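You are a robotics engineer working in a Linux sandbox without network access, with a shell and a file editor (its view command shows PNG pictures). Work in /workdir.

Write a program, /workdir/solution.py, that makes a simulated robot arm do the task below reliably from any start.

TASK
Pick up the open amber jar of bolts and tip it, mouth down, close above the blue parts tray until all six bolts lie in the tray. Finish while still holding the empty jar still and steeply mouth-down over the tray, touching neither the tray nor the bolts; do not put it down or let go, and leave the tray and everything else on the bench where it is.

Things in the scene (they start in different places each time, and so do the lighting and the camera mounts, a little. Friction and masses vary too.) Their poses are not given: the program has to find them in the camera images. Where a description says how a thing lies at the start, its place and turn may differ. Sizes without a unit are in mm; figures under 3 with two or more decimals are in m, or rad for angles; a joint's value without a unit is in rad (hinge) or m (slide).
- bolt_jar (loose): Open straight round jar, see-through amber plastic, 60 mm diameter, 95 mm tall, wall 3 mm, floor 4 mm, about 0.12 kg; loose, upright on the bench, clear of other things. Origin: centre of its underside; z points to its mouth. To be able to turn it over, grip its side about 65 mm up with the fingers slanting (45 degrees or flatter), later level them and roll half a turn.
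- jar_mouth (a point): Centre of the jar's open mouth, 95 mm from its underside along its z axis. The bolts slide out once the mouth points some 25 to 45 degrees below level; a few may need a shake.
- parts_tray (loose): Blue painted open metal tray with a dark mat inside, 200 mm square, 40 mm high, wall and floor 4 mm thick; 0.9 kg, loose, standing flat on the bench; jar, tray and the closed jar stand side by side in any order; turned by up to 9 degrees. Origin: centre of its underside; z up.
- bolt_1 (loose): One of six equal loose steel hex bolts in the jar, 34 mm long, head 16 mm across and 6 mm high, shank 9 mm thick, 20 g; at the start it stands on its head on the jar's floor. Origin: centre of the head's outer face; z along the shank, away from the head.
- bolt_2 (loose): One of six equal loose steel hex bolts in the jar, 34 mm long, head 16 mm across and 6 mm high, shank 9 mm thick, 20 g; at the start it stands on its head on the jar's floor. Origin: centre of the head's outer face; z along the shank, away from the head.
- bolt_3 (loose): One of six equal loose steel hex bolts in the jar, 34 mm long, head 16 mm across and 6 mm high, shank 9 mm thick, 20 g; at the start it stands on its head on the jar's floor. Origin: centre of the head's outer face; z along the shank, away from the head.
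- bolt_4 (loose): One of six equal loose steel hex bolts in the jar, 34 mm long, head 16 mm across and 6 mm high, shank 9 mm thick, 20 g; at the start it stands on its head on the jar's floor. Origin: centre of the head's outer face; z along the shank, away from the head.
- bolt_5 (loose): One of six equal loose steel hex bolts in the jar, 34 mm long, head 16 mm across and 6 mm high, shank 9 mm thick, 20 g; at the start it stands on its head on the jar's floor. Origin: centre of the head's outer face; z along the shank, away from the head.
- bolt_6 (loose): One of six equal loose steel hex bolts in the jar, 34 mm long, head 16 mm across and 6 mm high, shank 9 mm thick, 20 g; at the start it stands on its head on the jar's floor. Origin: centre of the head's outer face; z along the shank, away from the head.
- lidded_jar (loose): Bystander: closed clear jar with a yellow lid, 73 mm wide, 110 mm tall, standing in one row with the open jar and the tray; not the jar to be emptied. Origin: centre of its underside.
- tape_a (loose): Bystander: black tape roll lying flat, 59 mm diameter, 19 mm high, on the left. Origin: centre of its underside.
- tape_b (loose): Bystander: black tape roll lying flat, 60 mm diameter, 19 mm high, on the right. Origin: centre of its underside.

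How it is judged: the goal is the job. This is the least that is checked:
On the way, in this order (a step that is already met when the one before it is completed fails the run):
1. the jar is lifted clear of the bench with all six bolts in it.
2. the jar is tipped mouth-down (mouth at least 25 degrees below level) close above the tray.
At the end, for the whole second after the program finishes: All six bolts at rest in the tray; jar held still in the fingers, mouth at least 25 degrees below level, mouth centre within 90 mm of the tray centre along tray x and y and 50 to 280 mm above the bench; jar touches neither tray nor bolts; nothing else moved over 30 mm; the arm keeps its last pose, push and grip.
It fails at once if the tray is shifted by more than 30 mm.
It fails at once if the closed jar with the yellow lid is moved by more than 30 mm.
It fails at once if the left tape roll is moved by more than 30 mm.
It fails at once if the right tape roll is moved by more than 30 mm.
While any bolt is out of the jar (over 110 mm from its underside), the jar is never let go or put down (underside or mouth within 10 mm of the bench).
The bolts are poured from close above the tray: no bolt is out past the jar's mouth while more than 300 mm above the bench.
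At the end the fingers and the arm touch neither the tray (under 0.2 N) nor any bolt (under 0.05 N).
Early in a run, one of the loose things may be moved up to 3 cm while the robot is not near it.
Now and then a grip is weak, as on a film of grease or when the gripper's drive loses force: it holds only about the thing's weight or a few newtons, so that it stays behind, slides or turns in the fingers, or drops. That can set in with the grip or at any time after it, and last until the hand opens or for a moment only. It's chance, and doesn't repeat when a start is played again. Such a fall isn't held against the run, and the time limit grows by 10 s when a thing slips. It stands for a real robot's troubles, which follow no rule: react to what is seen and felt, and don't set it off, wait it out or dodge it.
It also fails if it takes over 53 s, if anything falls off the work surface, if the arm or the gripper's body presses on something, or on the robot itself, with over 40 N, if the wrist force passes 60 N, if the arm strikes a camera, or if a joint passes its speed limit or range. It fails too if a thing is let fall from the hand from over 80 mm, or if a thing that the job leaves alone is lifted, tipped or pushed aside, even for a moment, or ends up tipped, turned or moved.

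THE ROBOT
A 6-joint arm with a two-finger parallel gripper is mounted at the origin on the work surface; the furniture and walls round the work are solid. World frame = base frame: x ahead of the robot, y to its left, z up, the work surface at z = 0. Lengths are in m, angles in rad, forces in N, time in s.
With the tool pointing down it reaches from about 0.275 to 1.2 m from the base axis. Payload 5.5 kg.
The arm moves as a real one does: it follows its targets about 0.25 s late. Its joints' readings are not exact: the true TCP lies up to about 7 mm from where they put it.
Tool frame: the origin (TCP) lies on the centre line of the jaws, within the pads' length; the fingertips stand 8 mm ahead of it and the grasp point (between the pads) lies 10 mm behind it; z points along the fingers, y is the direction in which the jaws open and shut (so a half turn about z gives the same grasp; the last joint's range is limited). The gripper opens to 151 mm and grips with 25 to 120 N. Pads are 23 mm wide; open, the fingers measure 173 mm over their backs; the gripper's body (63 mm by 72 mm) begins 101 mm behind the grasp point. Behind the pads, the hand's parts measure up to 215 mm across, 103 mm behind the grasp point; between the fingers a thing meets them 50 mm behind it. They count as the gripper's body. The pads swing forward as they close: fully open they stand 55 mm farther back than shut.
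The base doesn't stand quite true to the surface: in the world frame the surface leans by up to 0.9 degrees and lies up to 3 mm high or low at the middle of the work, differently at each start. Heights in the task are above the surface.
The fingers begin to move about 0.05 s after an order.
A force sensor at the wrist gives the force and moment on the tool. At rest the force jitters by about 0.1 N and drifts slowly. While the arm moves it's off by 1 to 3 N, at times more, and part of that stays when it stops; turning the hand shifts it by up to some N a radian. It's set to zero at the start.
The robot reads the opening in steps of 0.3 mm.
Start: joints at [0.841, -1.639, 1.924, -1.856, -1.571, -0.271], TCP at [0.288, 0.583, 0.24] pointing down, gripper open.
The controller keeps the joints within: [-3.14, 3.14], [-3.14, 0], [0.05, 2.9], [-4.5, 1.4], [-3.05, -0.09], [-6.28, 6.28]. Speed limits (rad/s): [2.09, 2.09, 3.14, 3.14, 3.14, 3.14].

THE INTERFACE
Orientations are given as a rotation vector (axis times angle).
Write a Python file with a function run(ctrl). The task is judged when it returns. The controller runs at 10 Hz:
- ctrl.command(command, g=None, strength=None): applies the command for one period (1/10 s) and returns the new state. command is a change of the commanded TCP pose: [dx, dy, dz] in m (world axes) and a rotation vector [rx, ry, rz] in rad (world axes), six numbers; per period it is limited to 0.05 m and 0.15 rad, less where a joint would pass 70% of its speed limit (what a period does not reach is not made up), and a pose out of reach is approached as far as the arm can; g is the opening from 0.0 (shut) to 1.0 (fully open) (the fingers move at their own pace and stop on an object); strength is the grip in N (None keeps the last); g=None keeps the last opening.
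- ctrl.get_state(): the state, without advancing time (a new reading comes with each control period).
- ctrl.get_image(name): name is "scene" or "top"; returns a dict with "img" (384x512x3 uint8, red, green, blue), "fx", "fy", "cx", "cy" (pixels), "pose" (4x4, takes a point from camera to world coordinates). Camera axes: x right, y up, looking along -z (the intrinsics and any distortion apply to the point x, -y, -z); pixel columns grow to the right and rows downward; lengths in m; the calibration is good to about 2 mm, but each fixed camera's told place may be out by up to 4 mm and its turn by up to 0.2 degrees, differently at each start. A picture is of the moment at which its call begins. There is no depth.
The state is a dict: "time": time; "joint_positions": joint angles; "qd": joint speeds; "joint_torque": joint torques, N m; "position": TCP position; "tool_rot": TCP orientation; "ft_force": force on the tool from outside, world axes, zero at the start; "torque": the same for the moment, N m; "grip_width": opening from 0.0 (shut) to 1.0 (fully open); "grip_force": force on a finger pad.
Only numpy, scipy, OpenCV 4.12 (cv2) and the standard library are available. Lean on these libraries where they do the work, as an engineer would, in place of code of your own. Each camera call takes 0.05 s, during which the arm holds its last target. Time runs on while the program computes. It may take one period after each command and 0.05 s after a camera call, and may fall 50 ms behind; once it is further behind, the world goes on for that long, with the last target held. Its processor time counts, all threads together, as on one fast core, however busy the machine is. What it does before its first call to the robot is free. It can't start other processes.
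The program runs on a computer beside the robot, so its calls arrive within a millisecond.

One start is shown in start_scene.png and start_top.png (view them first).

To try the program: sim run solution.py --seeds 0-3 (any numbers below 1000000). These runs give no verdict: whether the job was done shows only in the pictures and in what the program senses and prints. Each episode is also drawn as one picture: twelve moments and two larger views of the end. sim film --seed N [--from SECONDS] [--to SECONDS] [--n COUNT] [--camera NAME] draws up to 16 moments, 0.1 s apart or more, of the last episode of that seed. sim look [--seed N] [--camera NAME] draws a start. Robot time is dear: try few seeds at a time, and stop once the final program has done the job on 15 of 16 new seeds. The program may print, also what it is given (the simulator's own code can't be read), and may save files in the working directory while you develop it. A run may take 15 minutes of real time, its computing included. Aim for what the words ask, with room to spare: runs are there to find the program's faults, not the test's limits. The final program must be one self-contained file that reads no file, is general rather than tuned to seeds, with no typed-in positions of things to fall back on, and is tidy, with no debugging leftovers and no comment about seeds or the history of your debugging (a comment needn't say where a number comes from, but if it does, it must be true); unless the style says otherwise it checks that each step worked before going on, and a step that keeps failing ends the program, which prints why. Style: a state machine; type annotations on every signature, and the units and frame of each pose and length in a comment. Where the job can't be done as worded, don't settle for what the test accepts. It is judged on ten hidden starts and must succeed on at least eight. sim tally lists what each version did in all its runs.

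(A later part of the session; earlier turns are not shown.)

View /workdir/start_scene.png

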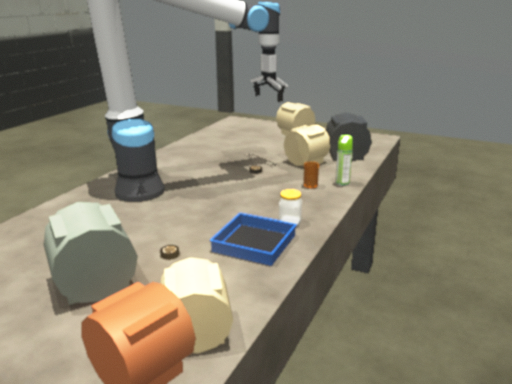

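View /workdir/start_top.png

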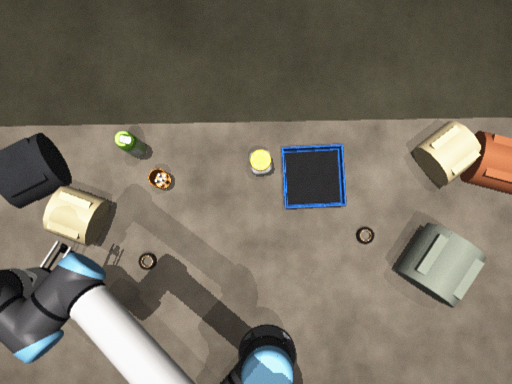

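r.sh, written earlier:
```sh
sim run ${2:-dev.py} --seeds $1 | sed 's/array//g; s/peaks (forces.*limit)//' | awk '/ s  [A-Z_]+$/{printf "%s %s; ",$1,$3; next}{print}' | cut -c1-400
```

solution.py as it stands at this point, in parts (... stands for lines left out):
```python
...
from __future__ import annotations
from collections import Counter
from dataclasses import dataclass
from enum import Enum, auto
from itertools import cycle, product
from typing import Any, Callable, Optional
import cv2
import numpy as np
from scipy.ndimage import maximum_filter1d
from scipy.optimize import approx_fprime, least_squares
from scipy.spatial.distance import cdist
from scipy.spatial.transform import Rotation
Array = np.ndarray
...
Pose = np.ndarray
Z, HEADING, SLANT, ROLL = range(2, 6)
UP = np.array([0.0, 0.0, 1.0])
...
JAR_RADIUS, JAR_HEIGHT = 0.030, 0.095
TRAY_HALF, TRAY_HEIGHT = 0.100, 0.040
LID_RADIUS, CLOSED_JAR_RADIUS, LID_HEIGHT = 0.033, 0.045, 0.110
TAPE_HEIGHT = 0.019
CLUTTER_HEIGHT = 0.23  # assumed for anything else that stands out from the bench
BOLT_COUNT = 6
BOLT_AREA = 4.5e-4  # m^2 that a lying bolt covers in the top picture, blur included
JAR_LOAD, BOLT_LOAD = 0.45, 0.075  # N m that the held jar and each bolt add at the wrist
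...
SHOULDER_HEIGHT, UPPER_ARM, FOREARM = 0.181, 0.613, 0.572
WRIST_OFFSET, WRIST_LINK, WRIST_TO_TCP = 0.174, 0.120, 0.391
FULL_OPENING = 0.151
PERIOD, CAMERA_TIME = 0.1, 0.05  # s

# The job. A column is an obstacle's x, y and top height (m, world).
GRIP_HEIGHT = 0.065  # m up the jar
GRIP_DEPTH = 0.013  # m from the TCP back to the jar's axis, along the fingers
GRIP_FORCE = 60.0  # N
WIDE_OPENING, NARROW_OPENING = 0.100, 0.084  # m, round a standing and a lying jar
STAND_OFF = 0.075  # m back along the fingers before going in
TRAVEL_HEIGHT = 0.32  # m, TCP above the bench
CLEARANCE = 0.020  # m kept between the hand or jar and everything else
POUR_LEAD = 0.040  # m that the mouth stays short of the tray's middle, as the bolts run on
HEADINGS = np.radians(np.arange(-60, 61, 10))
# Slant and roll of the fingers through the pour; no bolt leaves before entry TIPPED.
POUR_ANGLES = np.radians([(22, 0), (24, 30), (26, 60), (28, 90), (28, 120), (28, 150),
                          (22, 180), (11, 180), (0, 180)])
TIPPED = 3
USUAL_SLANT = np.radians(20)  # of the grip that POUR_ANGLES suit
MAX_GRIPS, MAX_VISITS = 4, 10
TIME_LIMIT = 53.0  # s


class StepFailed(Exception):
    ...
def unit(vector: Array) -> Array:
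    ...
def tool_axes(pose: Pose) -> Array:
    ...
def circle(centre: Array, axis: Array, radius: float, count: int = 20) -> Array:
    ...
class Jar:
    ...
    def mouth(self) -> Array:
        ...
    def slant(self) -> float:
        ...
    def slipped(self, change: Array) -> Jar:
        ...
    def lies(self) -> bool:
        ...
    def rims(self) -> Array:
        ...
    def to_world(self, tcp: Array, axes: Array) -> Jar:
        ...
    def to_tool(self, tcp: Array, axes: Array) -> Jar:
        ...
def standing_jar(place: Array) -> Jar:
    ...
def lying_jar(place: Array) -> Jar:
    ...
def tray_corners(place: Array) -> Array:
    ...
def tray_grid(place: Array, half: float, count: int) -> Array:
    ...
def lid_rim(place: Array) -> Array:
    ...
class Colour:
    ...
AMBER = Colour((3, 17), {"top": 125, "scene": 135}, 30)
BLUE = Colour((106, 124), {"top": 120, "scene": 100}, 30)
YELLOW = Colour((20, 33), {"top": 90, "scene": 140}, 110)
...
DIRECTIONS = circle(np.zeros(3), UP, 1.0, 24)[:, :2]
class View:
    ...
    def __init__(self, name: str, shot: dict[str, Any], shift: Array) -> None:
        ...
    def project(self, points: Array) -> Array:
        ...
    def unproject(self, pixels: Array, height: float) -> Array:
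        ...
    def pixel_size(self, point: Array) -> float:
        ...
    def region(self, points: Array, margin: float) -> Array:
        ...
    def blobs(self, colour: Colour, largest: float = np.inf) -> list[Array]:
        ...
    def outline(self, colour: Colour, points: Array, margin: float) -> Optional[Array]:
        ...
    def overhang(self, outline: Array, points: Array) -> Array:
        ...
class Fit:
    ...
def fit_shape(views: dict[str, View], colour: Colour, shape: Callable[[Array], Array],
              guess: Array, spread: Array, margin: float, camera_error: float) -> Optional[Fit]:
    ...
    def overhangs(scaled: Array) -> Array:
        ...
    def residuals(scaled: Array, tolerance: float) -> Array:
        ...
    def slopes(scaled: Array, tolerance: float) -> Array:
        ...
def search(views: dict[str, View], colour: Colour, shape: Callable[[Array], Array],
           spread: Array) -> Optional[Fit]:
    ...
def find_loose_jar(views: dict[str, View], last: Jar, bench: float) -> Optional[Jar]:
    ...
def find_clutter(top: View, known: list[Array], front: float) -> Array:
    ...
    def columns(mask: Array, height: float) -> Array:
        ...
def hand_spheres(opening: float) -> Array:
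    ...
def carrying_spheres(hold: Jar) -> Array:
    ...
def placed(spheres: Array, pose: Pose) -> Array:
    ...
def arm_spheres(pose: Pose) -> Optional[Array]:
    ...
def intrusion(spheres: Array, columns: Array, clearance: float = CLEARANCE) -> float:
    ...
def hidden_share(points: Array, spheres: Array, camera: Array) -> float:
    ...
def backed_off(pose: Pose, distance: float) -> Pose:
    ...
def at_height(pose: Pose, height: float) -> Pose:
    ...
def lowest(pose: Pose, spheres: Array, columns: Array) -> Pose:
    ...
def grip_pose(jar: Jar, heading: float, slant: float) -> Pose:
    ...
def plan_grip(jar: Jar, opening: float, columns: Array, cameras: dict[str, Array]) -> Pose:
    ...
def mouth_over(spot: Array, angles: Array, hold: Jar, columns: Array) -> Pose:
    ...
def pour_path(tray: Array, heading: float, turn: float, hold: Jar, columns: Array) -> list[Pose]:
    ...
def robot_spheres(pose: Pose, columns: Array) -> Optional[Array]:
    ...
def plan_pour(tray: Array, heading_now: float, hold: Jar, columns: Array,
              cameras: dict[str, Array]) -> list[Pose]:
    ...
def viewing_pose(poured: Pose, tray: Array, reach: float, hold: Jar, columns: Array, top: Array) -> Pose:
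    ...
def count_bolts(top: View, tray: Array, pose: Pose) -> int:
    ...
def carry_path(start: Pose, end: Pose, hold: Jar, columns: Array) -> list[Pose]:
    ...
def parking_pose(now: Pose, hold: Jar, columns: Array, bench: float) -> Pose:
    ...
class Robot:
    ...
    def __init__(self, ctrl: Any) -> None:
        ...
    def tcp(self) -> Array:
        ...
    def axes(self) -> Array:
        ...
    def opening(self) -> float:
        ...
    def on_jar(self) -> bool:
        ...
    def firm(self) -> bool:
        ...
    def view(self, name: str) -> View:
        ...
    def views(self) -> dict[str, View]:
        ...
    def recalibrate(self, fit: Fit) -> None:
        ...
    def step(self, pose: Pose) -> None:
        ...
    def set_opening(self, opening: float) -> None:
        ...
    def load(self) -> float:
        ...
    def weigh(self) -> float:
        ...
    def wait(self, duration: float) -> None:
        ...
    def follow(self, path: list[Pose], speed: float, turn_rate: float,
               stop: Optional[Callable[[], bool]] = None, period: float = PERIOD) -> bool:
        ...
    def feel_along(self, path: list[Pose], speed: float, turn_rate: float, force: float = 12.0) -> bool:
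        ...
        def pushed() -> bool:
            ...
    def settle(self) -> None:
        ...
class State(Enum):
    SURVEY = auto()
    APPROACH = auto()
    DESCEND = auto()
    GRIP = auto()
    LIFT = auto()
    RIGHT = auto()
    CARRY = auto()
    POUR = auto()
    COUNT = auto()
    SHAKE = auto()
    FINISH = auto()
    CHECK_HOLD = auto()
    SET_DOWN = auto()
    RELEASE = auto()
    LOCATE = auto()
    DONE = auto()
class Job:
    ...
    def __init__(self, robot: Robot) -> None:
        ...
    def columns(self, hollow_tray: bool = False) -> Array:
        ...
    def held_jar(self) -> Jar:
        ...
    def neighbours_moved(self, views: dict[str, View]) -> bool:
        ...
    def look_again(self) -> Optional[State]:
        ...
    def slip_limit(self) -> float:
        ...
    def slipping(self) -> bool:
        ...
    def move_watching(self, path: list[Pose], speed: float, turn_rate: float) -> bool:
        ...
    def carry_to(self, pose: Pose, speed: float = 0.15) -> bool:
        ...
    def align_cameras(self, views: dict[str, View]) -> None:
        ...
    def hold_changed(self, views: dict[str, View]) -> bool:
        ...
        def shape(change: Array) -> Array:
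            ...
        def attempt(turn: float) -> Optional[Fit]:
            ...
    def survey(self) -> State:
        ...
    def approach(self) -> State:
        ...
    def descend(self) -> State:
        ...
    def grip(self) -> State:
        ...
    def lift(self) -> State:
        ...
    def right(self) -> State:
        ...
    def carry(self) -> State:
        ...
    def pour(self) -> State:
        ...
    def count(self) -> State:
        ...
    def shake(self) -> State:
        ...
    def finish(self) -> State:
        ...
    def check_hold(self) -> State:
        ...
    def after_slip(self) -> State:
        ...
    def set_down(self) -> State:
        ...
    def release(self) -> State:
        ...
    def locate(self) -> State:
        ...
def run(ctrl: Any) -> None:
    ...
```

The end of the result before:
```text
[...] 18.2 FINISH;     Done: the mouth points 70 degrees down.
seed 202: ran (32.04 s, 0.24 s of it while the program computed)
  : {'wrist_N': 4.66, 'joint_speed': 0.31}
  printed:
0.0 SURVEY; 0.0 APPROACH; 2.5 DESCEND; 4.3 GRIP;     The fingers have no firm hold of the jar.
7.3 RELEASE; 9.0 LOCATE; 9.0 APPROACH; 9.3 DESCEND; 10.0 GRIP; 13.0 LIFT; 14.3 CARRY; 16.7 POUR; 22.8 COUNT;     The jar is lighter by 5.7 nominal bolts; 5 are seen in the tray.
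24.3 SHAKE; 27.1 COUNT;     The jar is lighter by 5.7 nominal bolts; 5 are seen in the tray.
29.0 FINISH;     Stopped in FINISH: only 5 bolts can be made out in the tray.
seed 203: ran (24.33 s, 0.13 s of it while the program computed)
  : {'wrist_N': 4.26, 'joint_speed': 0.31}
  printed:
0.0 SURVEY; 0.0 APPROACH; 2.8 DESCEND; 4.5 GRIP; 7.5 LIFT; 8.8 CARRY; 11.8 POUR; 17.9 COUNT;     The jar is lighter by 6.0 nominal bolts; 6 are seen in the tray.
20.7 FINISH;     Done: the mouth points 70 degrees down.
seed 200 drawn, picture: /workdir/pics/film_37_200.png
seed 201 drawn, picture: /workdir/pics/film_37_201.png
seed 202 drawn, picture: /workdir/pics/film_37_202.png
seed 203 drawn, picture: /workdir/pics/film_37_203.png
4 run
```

```bash
cd /workdir; cat > chk.sh <<'E'
# usage: seed:time ...  -> top view at that time, plus the end views
fs=""; for a in "$@"; do s=${a%:*}; t=${a#*:}; f=$(sim film --seed $s --from $t --to $t --n 1 --camera top | awk '{print $2}'); fs="$fs $s:$f"; done
python3 - $fs <<'P'
import sys,cv2,glob,numpy as np,os
rows=[]
for a in sys.argv[1:]:
    s,f=a.split(':'); im=cv2.imread(f); h=cv2.cvtColor(im,cv2.COLOR_BGR2HSV)
    m=cv2.morphologyEx(cv2.inRange(h,(106,150,30),(124,255,255)),cv2.MORPH_CLOSE,np.ones((5,5)))
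    b=cv2.boundingRect(max(cv2.findContours(m,0,1)[0],key=lambda c:np.prod(cv2.boundingRect(c)[2:]))); r=int(max(b[2:])*.75); u,v=b[0]+b[2]//2,b[1]+b[3]//2
    c=cv2.resize(im[max(0,v-r):v+r,u-r:u+r],(450,450),interpolation=cv2.INTER_CUBIC); c=cv2.convertScaleAbs(c,alpha=1.5); cv2.putText(c,s,(5,25),0,.9,(0,255,0),2)
    e=cv2.imread(max(glob.glob(f'pics/film_*_{s}.png'),key=os.path.getmtime))[675:1125]
    rows.append(np.hstack([c,e]))
cv2.imwrite('m.png',np.vstack(rows)); print(im.shape)
P
E
sh chk.sh 200:19.1 201:18.1 202:28.9 203:20.6
```

View /workdir/m.png

```text
(450, 1200, 3)
```

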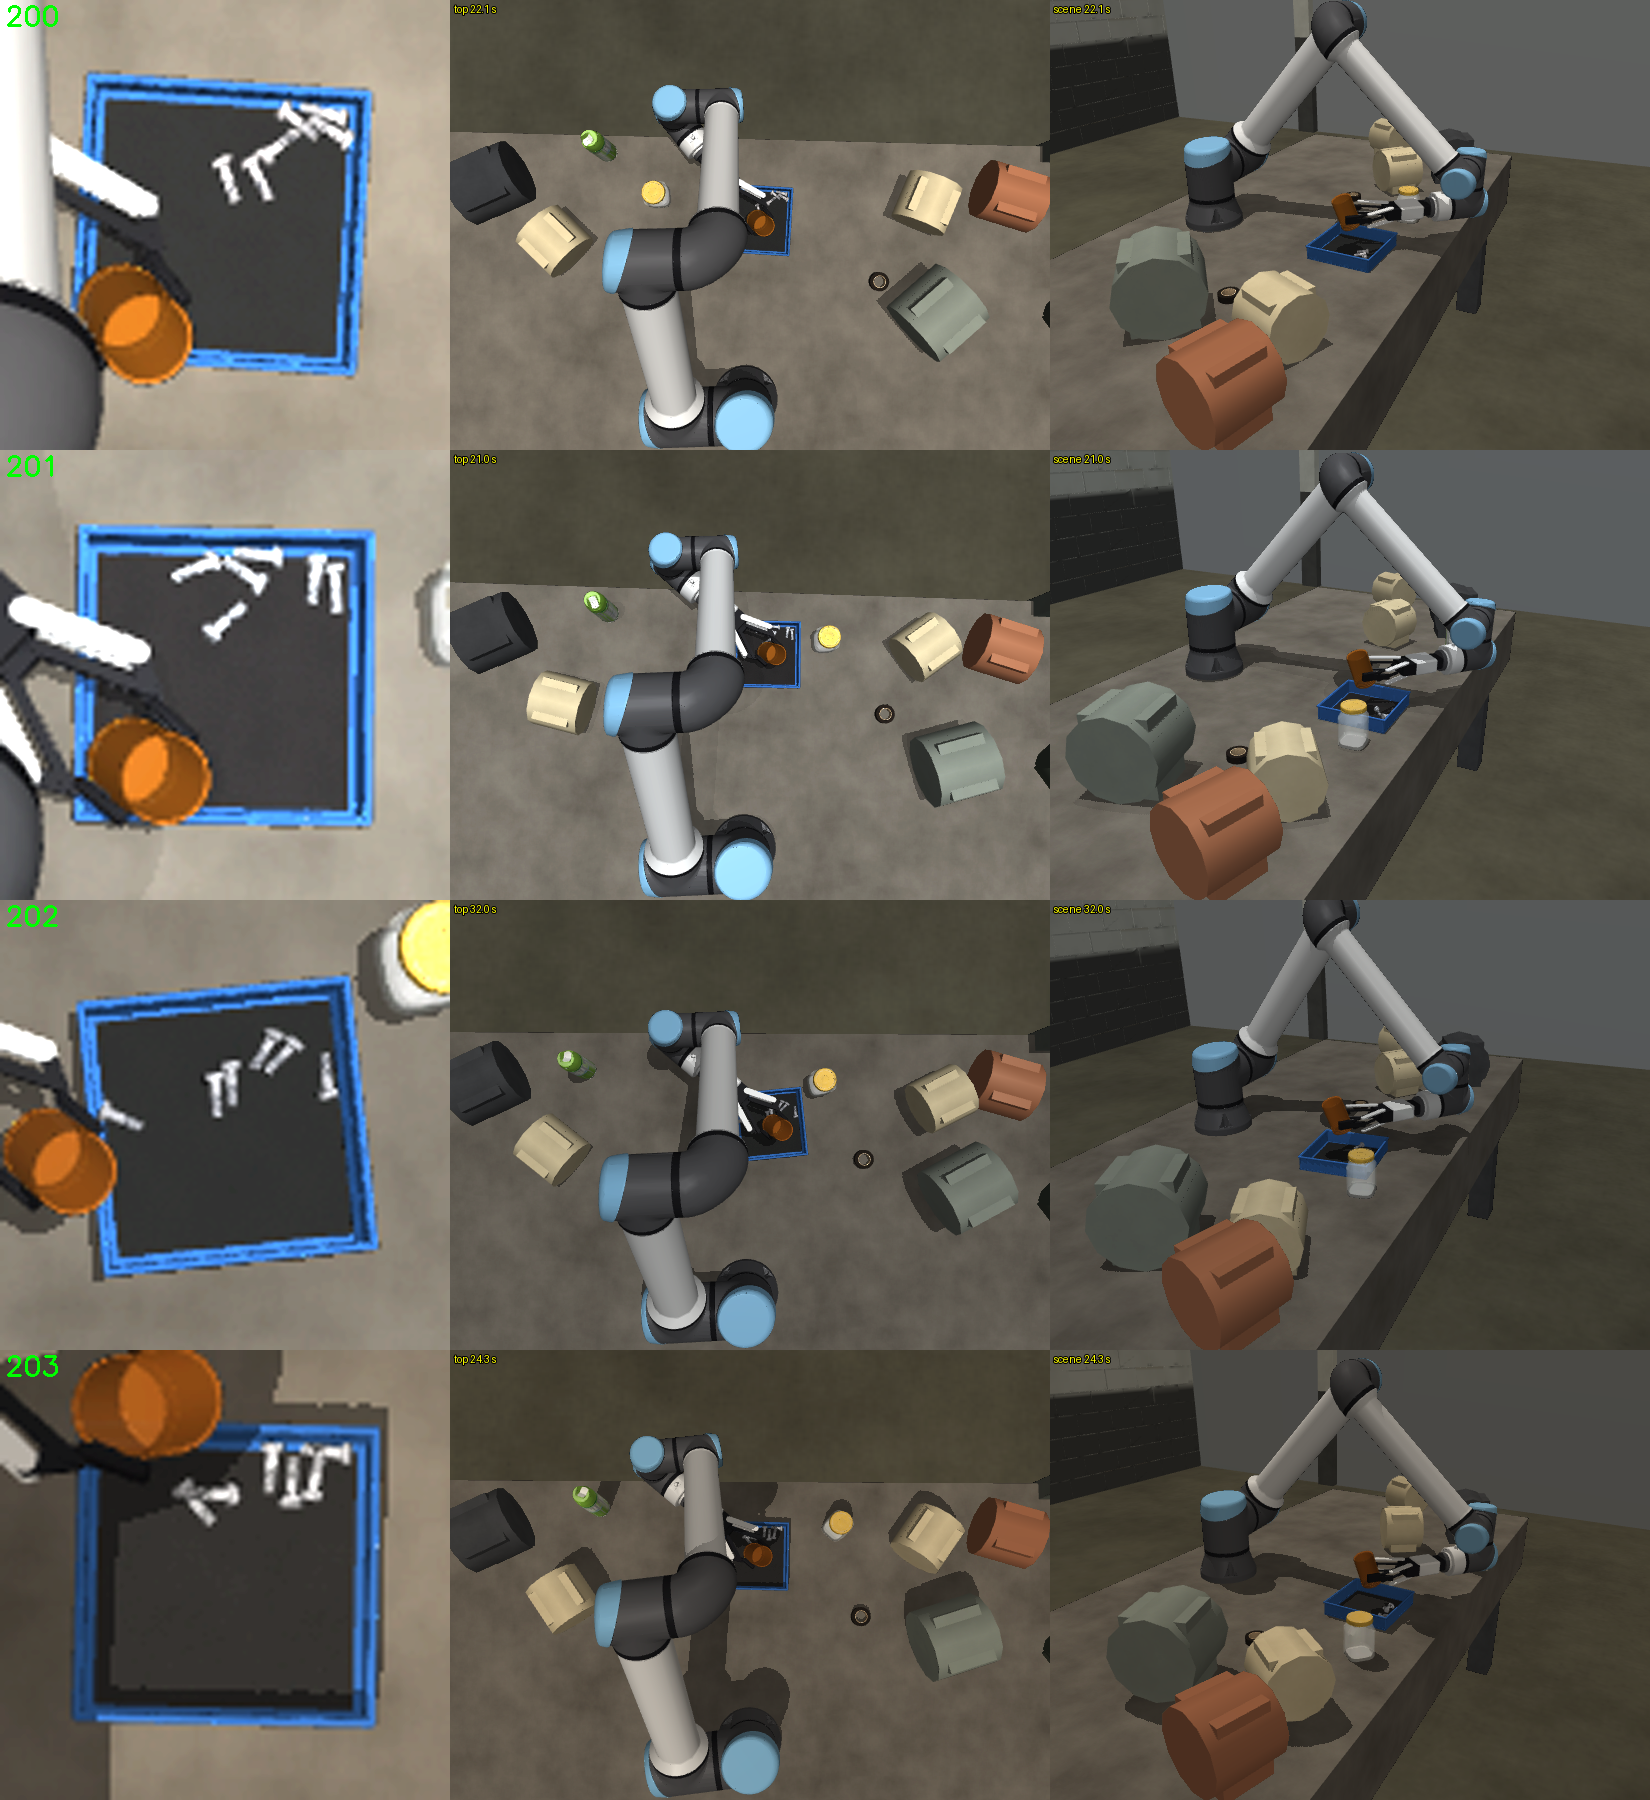

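```bash
cd /workdir; sh r.sh 204-207 solution.py; sh r.sh 208-211 solution.py
```

```text
seed 204: ran (23.57 s, 0.12 s of it while the program computed)
  : {'wrist_N': 5.87, 'joint_speed': 0.31}
  printed:
0.0 SURVEY; 0.0 APPROACH; 2.6 DESCEND; 4.5 GRIP; 7.3 LIFT; 8.7 CARRY; 13.1 POUR; 19.2 COUNT;     The jar is lighter by 6.3 nominal bolts; 6 are seen in the tray.
20.7 FINISH;     Done: the mouth points 70 degrees down.
seed 205: ran (22.09 s, 0.09 s of it while the program computed)
  : {'wrist_N': 5.94, 'joint_speed': 0.31}
  printed:
0.0 SURVEY; 0.0 APPROACH; 2.7 DESCEND;     The closed jar has moved by 0.014 m.
2.7 APPROACH; 3.2 DESCEND; 5.0 GRIP;     The closed jar has moved by 0.015 m.
5.0 APPROACH; 5.2 DESCEND; 5.7 GRIP; 8.6 LIFT; 9.9 CARRY; 11.8 POUR; 17.9 COUNT;     The jar is lighter by 5.8 nominal bolts; 6 are seen in the tray.
19.3 FINISH;     Done: the mouth points 70 degrees down.
seed 206: ran (29.74 s, 0.14 s of it while the program computed)
  : {'wrist_N': 4.31, 'joint_speed': 0.31}
  printed:
0.0 SURVEY; 0.0 APPROACH; 2.5 DESCEND; 4.2 GRIP; 7.2 LIFT; 8.6 CARRY; 11.5 POUR; 17.6 COUNT;     The jar is lighter by 5.8 nominal bolts; 5 are seen in the tray.
19.6 SHAKE; 23.0 COUNT;     The jar is lighter by 5.9 nominal bolts; 6 are seen in the tray.
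25.8 FINISH;     Done: the mouth points 70 degrees down.
seed 207: ran (23.62 s, 0.12 s of it while the program computed)
  : {'wrist_N': 4.73, 'joint_speed': 0.3}
  printed:
0.0 SURVEY; 0.0 APPROACH; 2.7 DESCEND; 4.5 GRIP; 7.5 LIFT; 8.8 CARRY; 11.4 POUR; 17.5 COUNT;     The jar is lighter by 5.5 nominal bolts; 6 are seen in the tray.
20.1 FINISH;     Done: the mouth points 70 degrees down.
seed 204 drawn, picture: /workdir/pics/film_41_204.png
seed 205 drawn, picture: /workdir/pics/film_41_205.png
seed 206 drawn, picture: /workdir/pics/film_41_206.png
seed 207 drawn, picture: /workdir/pics/film_41_207.png
4 run
seed 208: ran (22.25 s, 0.1 s of it while the program computed)
  : {'wrist_N': 5.06, 'joint_speed': 0.31}
  printed:
0.0 SURVEY; 0.0 APPROACH; 2.4 DESCEND; 4.2 GRIP; 7.1 LIFT; 8.4 CARRY; 11.8 POUR; 17.9 COUNT;     The jar is lighter by 6.2 nominal bolts; 6 are seen in the tray.
19.4 FINISH;     Done: the mouth points 70 degrees down.
seed 209: ran (28.72 s, 0.07 s of it while the program computed)
  : {'wrist_N': 5.1, 'joint_speed': 0.3}
  printed:
0.0 SURVEY; 0.0 APPROACH; 3.3 DESCEND; 5.1 GRIP; 8.0 LIFT; 9.3 CARRY; 12.6 POUR; 18.7 COUNT;     The jar is lighter by 5.4 nominal bolts; 5 are seen in the tray.
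20.3 SHAKE; 23.1 COUNT;     The jar is lighter by 5.3 nominal bolts; 6 are seen in the tray.
25.1 FINISH;     Done: the mouth points 70 degrees down.
seed 210: ran (36.34 s, 0.24 s of it while the program computed)
  : {'wrist_N': 5.09, 'joint_speed': 0.29}
  printed:
0.0 SURVEY; 0.0 APPROACH; 2.3 DESCEND; 4.1 GRIP;     The closed jar has moved by 0.014 m.
4.1 APPROACH; 4.3 DESCEND; 4.8 GRIP;     The fingers have no firm hold of the jar.
7.7 RELEASE; 9.4 LOCATE; 9.4 APPROACH; 9.7 DESCEND; 10.4 GRIP; 13.3 LIFT; 14.6 CARRY;     The closed jar has moved by 0.012 m.
17.4 CARRY; 18.5 POUR; 24.6 COUNT;     The jar is lighter by 5.9 nominal bolts; 5 are seen in the tray.
26.6 SHAKE; 30.0 COUNT;     The jar is lighter by 5.9 nominal bolts; 6 are seen in the tray.
32.8 FINISH;     Done: the mouth points 70 degrees down.
seed 211: ran (24.1 s)
  : {'wrist_N': 5.64, 'joint_speed': 0.31}
  printed:
0.0 SURVEY; 0.0 APPROACH; 3.3 DESCEND; 5.1 GRIP; 8.0 LIFT; 9.3 CARRY; 11.2 POUR; 17.4 COUNT;     The jar is lighter by 5.8 nominal bolts; 6 are seen in the tray.
20.3 FINISH;     Done: the mouth points 70 degrees down.
seed 208 drawn, picture: /workdir/pics/film_45_208.png
seed 209 drawn, picture: /workdir/pics/film_45_209.png
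seed 210 drawn, picture: /workdir/pics/film_45_210.png
seed 211 drawn, picture: /workdir/pics/film_45_211.png
4 run
```

```bash
cd /workdir; sh chk.sh 204:20.6 205:19.2 206:25.7 207:20.0; cp m.png m2.png; sh chk.sh 208:19.3 209:25.0 210:32.7 211:20.2
```

View /workdir/m2.png

View /workdir/m.png

```text
(450, 1200, 3)
(450, 1200, 3)
```

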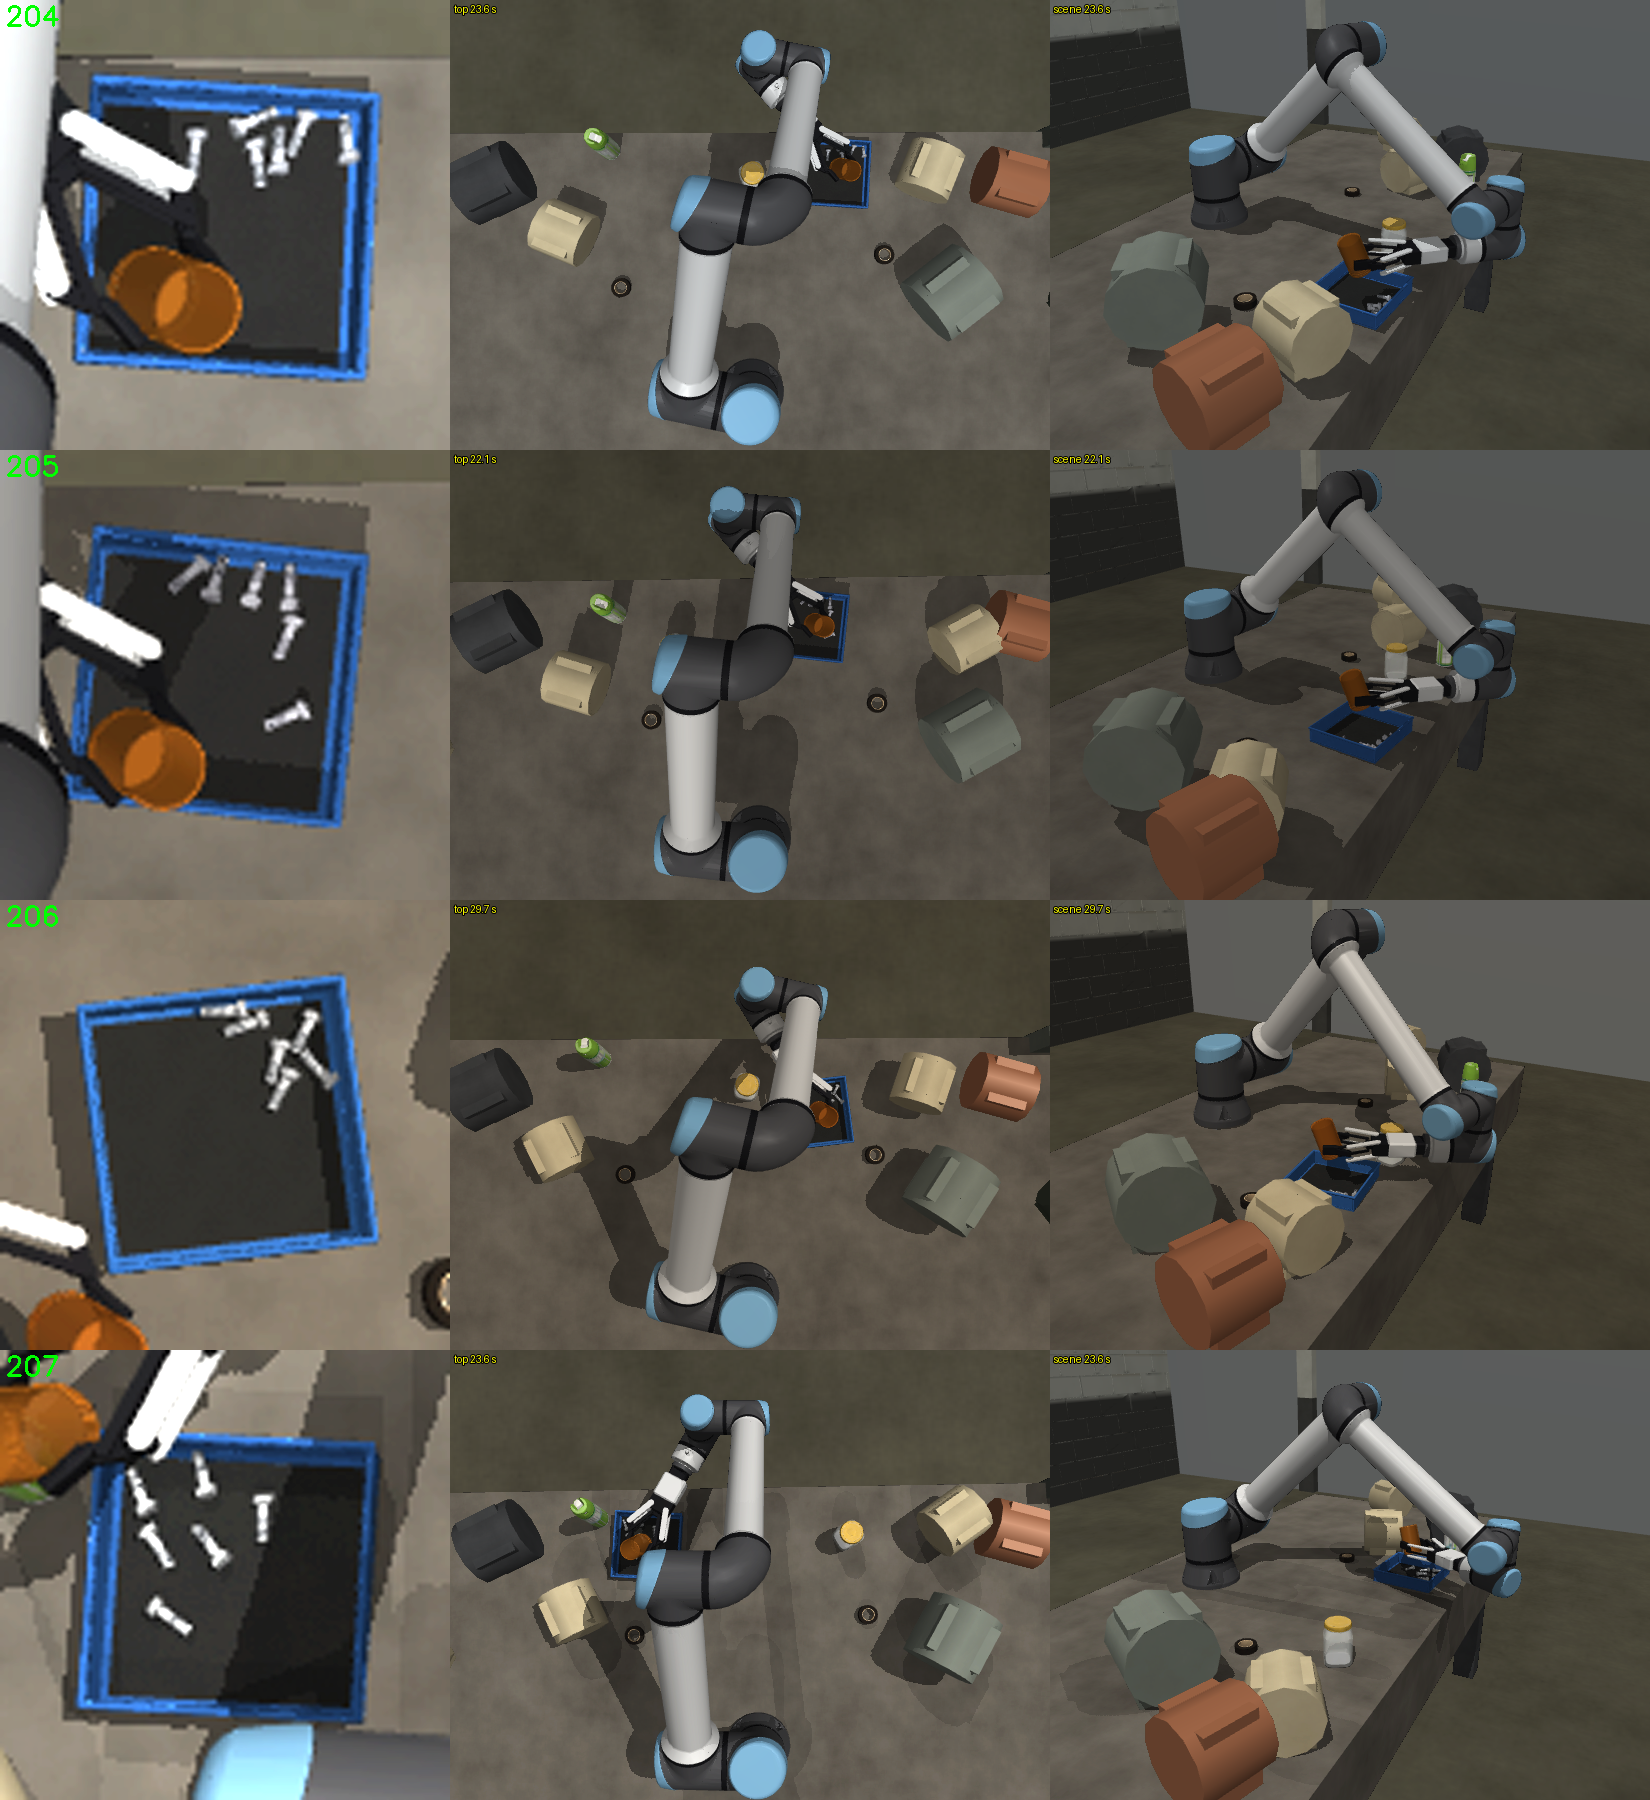

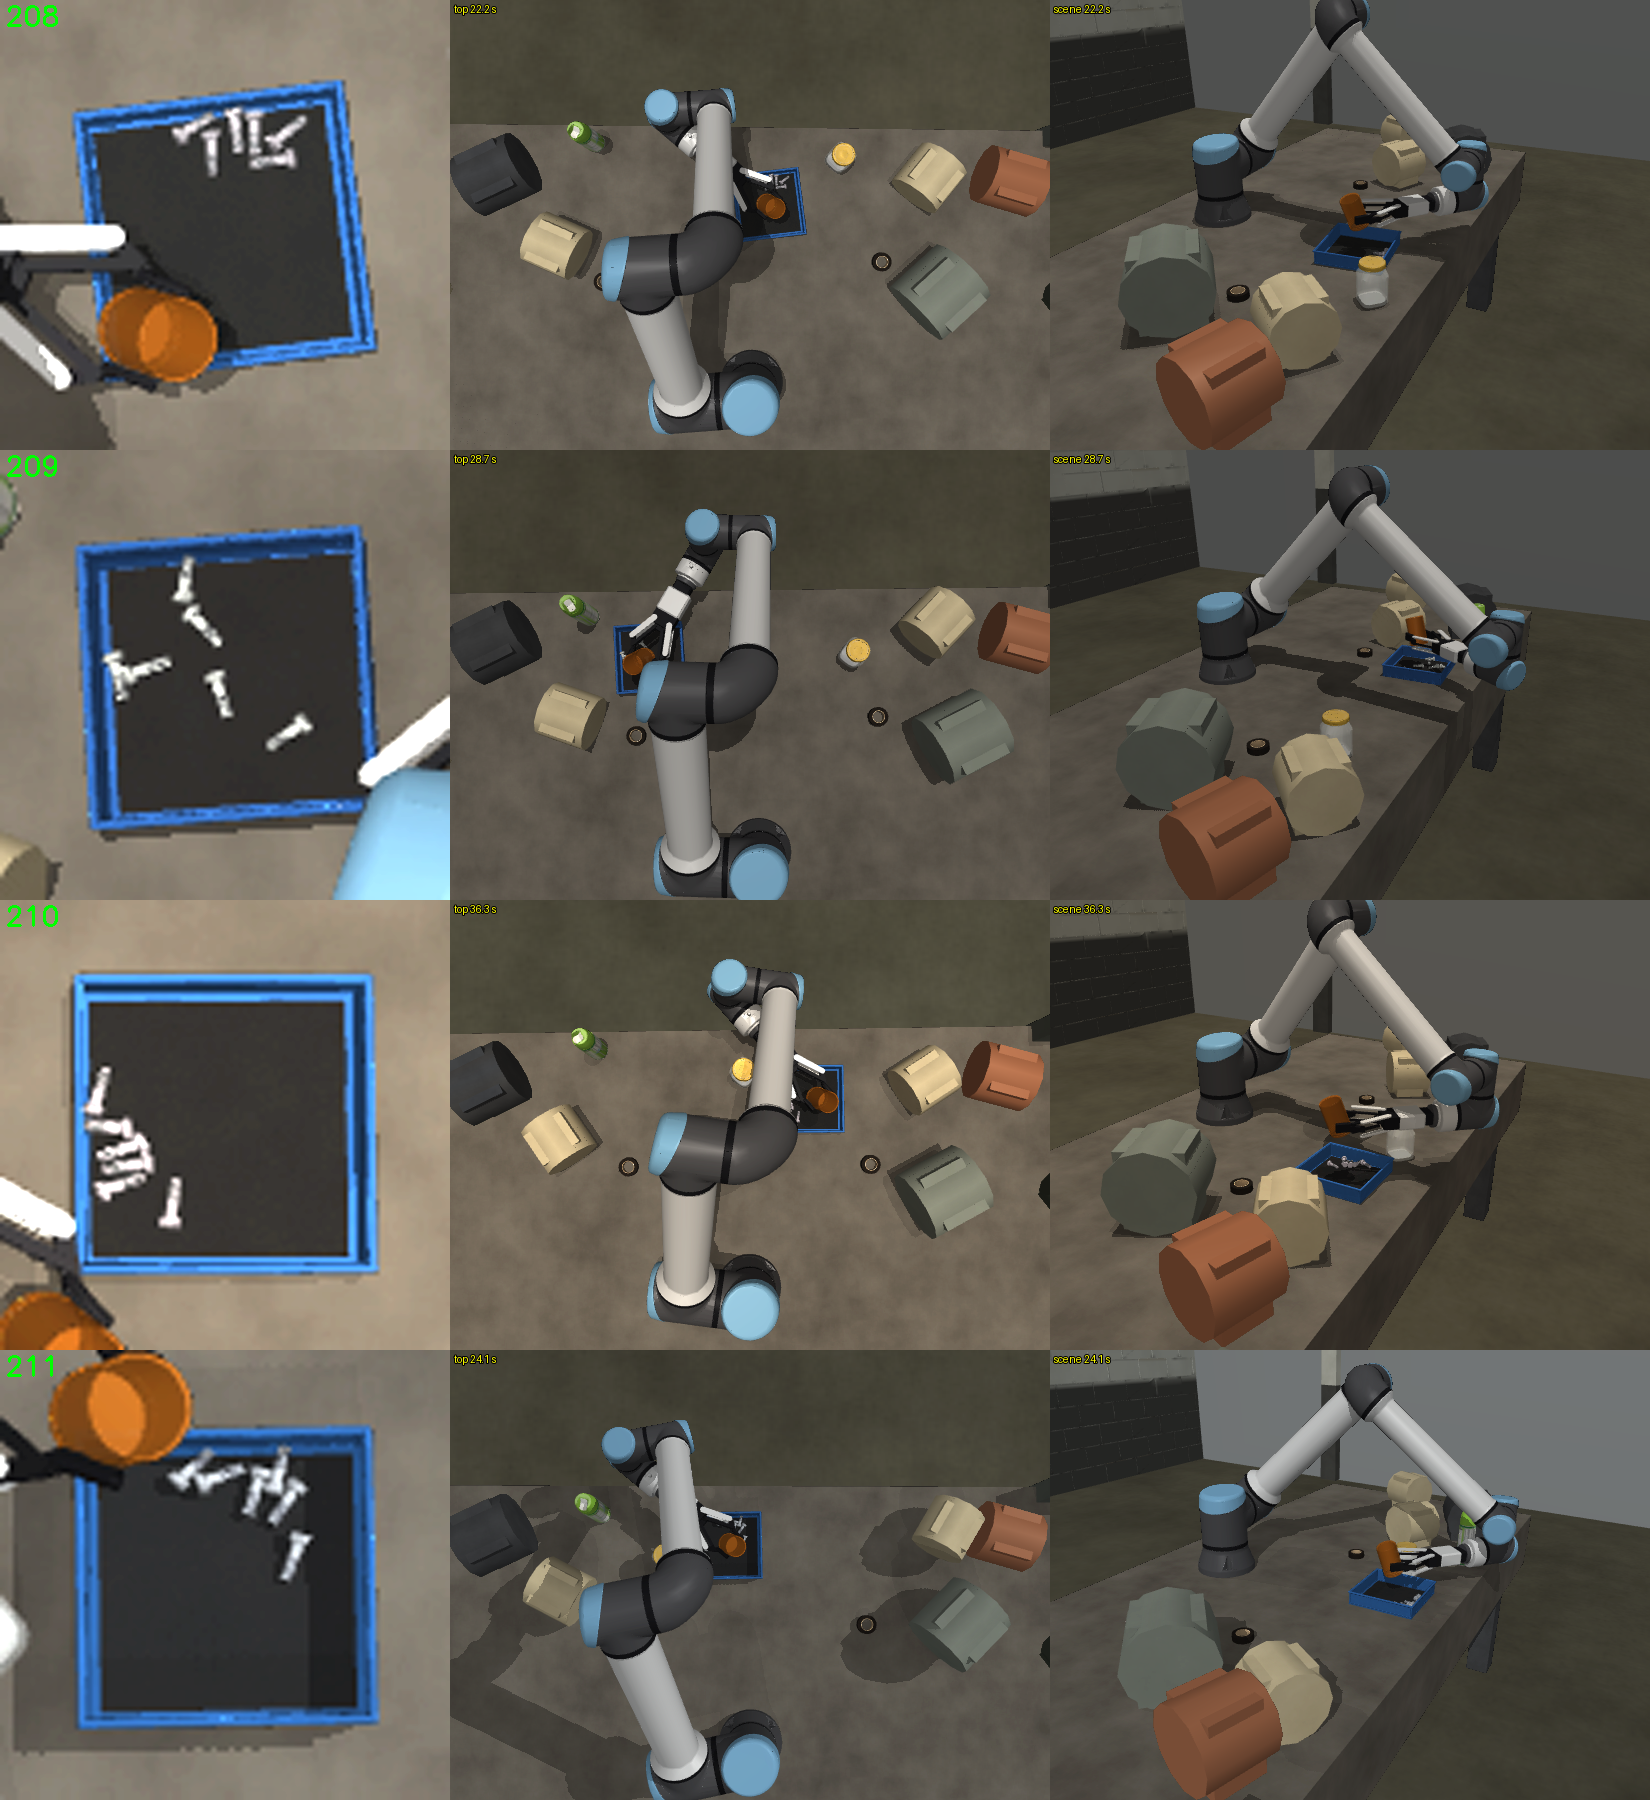

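```bash
cd /workdir; sh r.sh 212-215 solution.py; sim tally
```

```text
seed 212: ran (21.53 s, 0.08 s of it while the program computed)
  : {'wrist_N': 5.88, 'joint_speed': 0.31}
  printed:
0.0 SURVEY; 0.0 APPROACH; 2.5 DESCEND; 4.3 GRIP; 7.3 LIFT; 8.6 CARRY; 11.2 POUR; 17.3 COUNT;     The jar is lighter by 6.1 nominal bolts; 6 are seen in the tray.
18.8 FINISH;     Done: the mouth points 70 degrees down.
seed 213: stopped at 53.00 s: out of time (53.0 s, 0.82 s of it while the program computed)
  : {'wrist_N': 5.61, 'joint_speed': 0.31}
  printed:
0.0 SURVEY; 0.0 APPROACH; 3.1 DESCEND; 4.9 GRIP; 7.8 LIFT; 9.1 CARRY; 11.1 POUR; 12.9 CHECK_HOLD; 13.7 CARRY; 16.6 POUR; 18.4 CHECK_HOLD; 19.2 CARRY; 22.0 POUR; 23.9 CHECK_HOLD; 24.6 CARRY; 27.5 POUR; 29.4 CHECK_HOLD; 30.1 CARRY; 31.5 CHECK_HOLD; 32.2 CARRY; 34.1 POUR; 35.8 CHECK_HOLD; 36.5 CARRY; 39.2 POUR; 40.9 CHECK_HOLD; 41.7 CARRY; 44.4 POUR; 46.1 CHECK_HOLD; 46.9 CARRY; 49.6 POUR; 51.3 CHECK
  : {'wrist_N': 5.17, 'joint_speed': 0.3}
  printed:
0.0 SURVEY; 0.0 APPROACH; 3.3 DESCEND; 5.1 GRIP; 8.1 LIFT; 9.4 CARRY; 12.0 POUR; 18.1 COUNT;     The jar is lighter by 5.2 nominal bolts; 6 are seen in the tray.
20.0 FINISH;     Done: the mouth points 70 degrees down.
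seed 215: ran (30.02 s, 0.07 s of it while the program computed)
  : {'wrist_N': 6.85, 'joint_speed': 0.27}
  printed:
0.0 SURVEY; 0.0 APPROACH; 3.7 DESCEND; 5.5 GRIP; 8.4 LIFT; 9.7 CARRY; 11.9 POUR; 18.0 COUNT;     The jar is lighter by 5.9 nominal bolts; 4 are seen in the tray.
20.6 SHAKE; 24.6 COUNT;     The jar is lighter by 5.9 nominal bolts; 6 are seen in the tray.
27.0 FINISH;     Done: the mouth points 70 degrees down.
seed 212 drawn, picture: /workdir/pics/film_49_212.png
seed 213 drawn, picture: /workdir/pics/film_49_213.png
seed 214 drawn, picture: /workdir/pics/film_49_214.png
seed 215 drawn, picture: /workdir/pics/film_49_215.png
4 run
version 1, grab.py: 2 runs, on seeds 0-1; peak wrist force 0 N, highest fall 0 mm, largest shift of a thing to be left alone 0 mm
version 2, grab.py: 12 runs, on seeds 2-13; peak wrist force 0 N, highest fall 0 mm, largest shift of a thing to be left alone 0 mm
version 3, dev.py: 12 runs, on seeds 0-11; peak wrist force 6 N, highest fall 84 mm, largest shift of a thing to be left alone 0 mm
version 4, i_drop.py: 3 runs, on seeds 13; peak wrist force 61 N, highest fall 36 mm, largest shift of a thing to be left alone 0 mm
version 5, i_roll.py: 2 runs, on seeds 12; peak wrist force 18 N, highest fall 70 mm, largest shift of a thing to be left alone 0 mm
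version 6, i_loose.py: 1 runs, on seeds 8; peak wrist force 6 N, highest fall 82 mm, largest shift of a thing to be left alone 0 mm
version 7, i_late.py: 1 runs, on seeds 14; peak wrist force 18 N, highest fall 65 mm, largest shift of a thing to be left alone 0 mm
version 8, solution.py as it stands: 16 runs, on seeds 200-215; peak wrist force 7 N, highest fall 81 mm, largest shift of a thing to be left alone 0 mm
```

```bash
cd /workdir; cp solution.py v8.py; sim film --seed 213 --from 12.3 --to 13.5 --n 4 --camera top; sim film --seed 213 --from 12.3 --to 13.5 --n 4 --camera scene; python3 - <<'E'
import glob,os,cv2,numpy as np
f=sorted(glob.glob('pics/part_*_213.png'),key=os.path.getmtime)[-2:]
cv2.imwrite('m.png',np.vstack([cv2.convertScaleAbs(cv2.imread(x),alpha=1.4) for x in f]))
E
sed 's/^GRIP_FORCE = 60.0/GRIP_FORCE = 30.0/' v8.py > e_soft.py
python3 - <<'E'
s=open('/workdir/v8.py').read()
s=s.replace("[(22, 0), (24, 30), (26, 60), (28, 90), (28, 120), (28, 150),\n                          (22, 180), (11, 180), (0, 180)]","[(22, 0), (30, 35), (40, 70), (50, 105), (56, 145), (56, 180),\n                          (30, 180), (15, 180), (0, 180)]")
open('/workdir/e_steep.py','w').write(s)
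E
(sh r.sh 8 e_soft.py > o1 &  sh r.sh 8 e_steep.py > o2; wait); cat o1 o2; sim tally | tail -3
```

View /workdir/m.png

```text
picture: /workdir/pics/part_15_213.png
picture: /workdir/pics/part_16_213.png
seed 8: ran (23.92 s, 0.12 s of it while the program computed)
  : {'wrist_N': 4.02, 'joint_speed': 0.3}
  printed:
0.0 SURVEY; 0.0 APPROACH; 3.2 DESCEND; 5.0 GRIP; 7.9 LIFT; 9.2 CARRY; 11.4 POUR; 17.5 COUNT;     The jar is lighter by 5.4 nominal bolts; 6 are seen in the tray.
20.4 FINISH;     Done: the mouth points 70 degrees down.
seed 8 drawn, picture: /workdir/pics/film_50_8.png
1 run
seed 8: ran (24.69 s, 0.14 s of it while the program computed)
  : {'wrist_N': 6.02, 'joint_speed': 0.22}
  printed:
0.0 SURVEY; 0.0 APPROACH; 3.2 DESCEND; 5.0 GRIP; 7.9 LIFT; 9.2 CARRY; 11.3 POUR; 18.4 COUNT;     The jar is lighter by 5.3 nominal bolts; 6 are seen in the tray.
21.2 FINISH;     Done: the mouth points 70 degrees down.
seed 8 drawn, picture: /workdir/pics/film_51_8.png
1 run
version 8, solution.py as it stands: 16 runs, on seeds 200-215; peak wrist force 7 N, highest fall 81 mm, largest shift of a thing to be left alone 0 mm
version 9, e_soft.py: 1 runs, on seeds 8; peak wrist force 4 N, highest fall 69 mm, largest shift of a thing to be left alone 0 mm
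version 10, e_steep.py: 1 runs, on seeds 8; peak wrist force 6 N, highest fall 66 mm, largest shift of a thing to be left alone 0 mm
```

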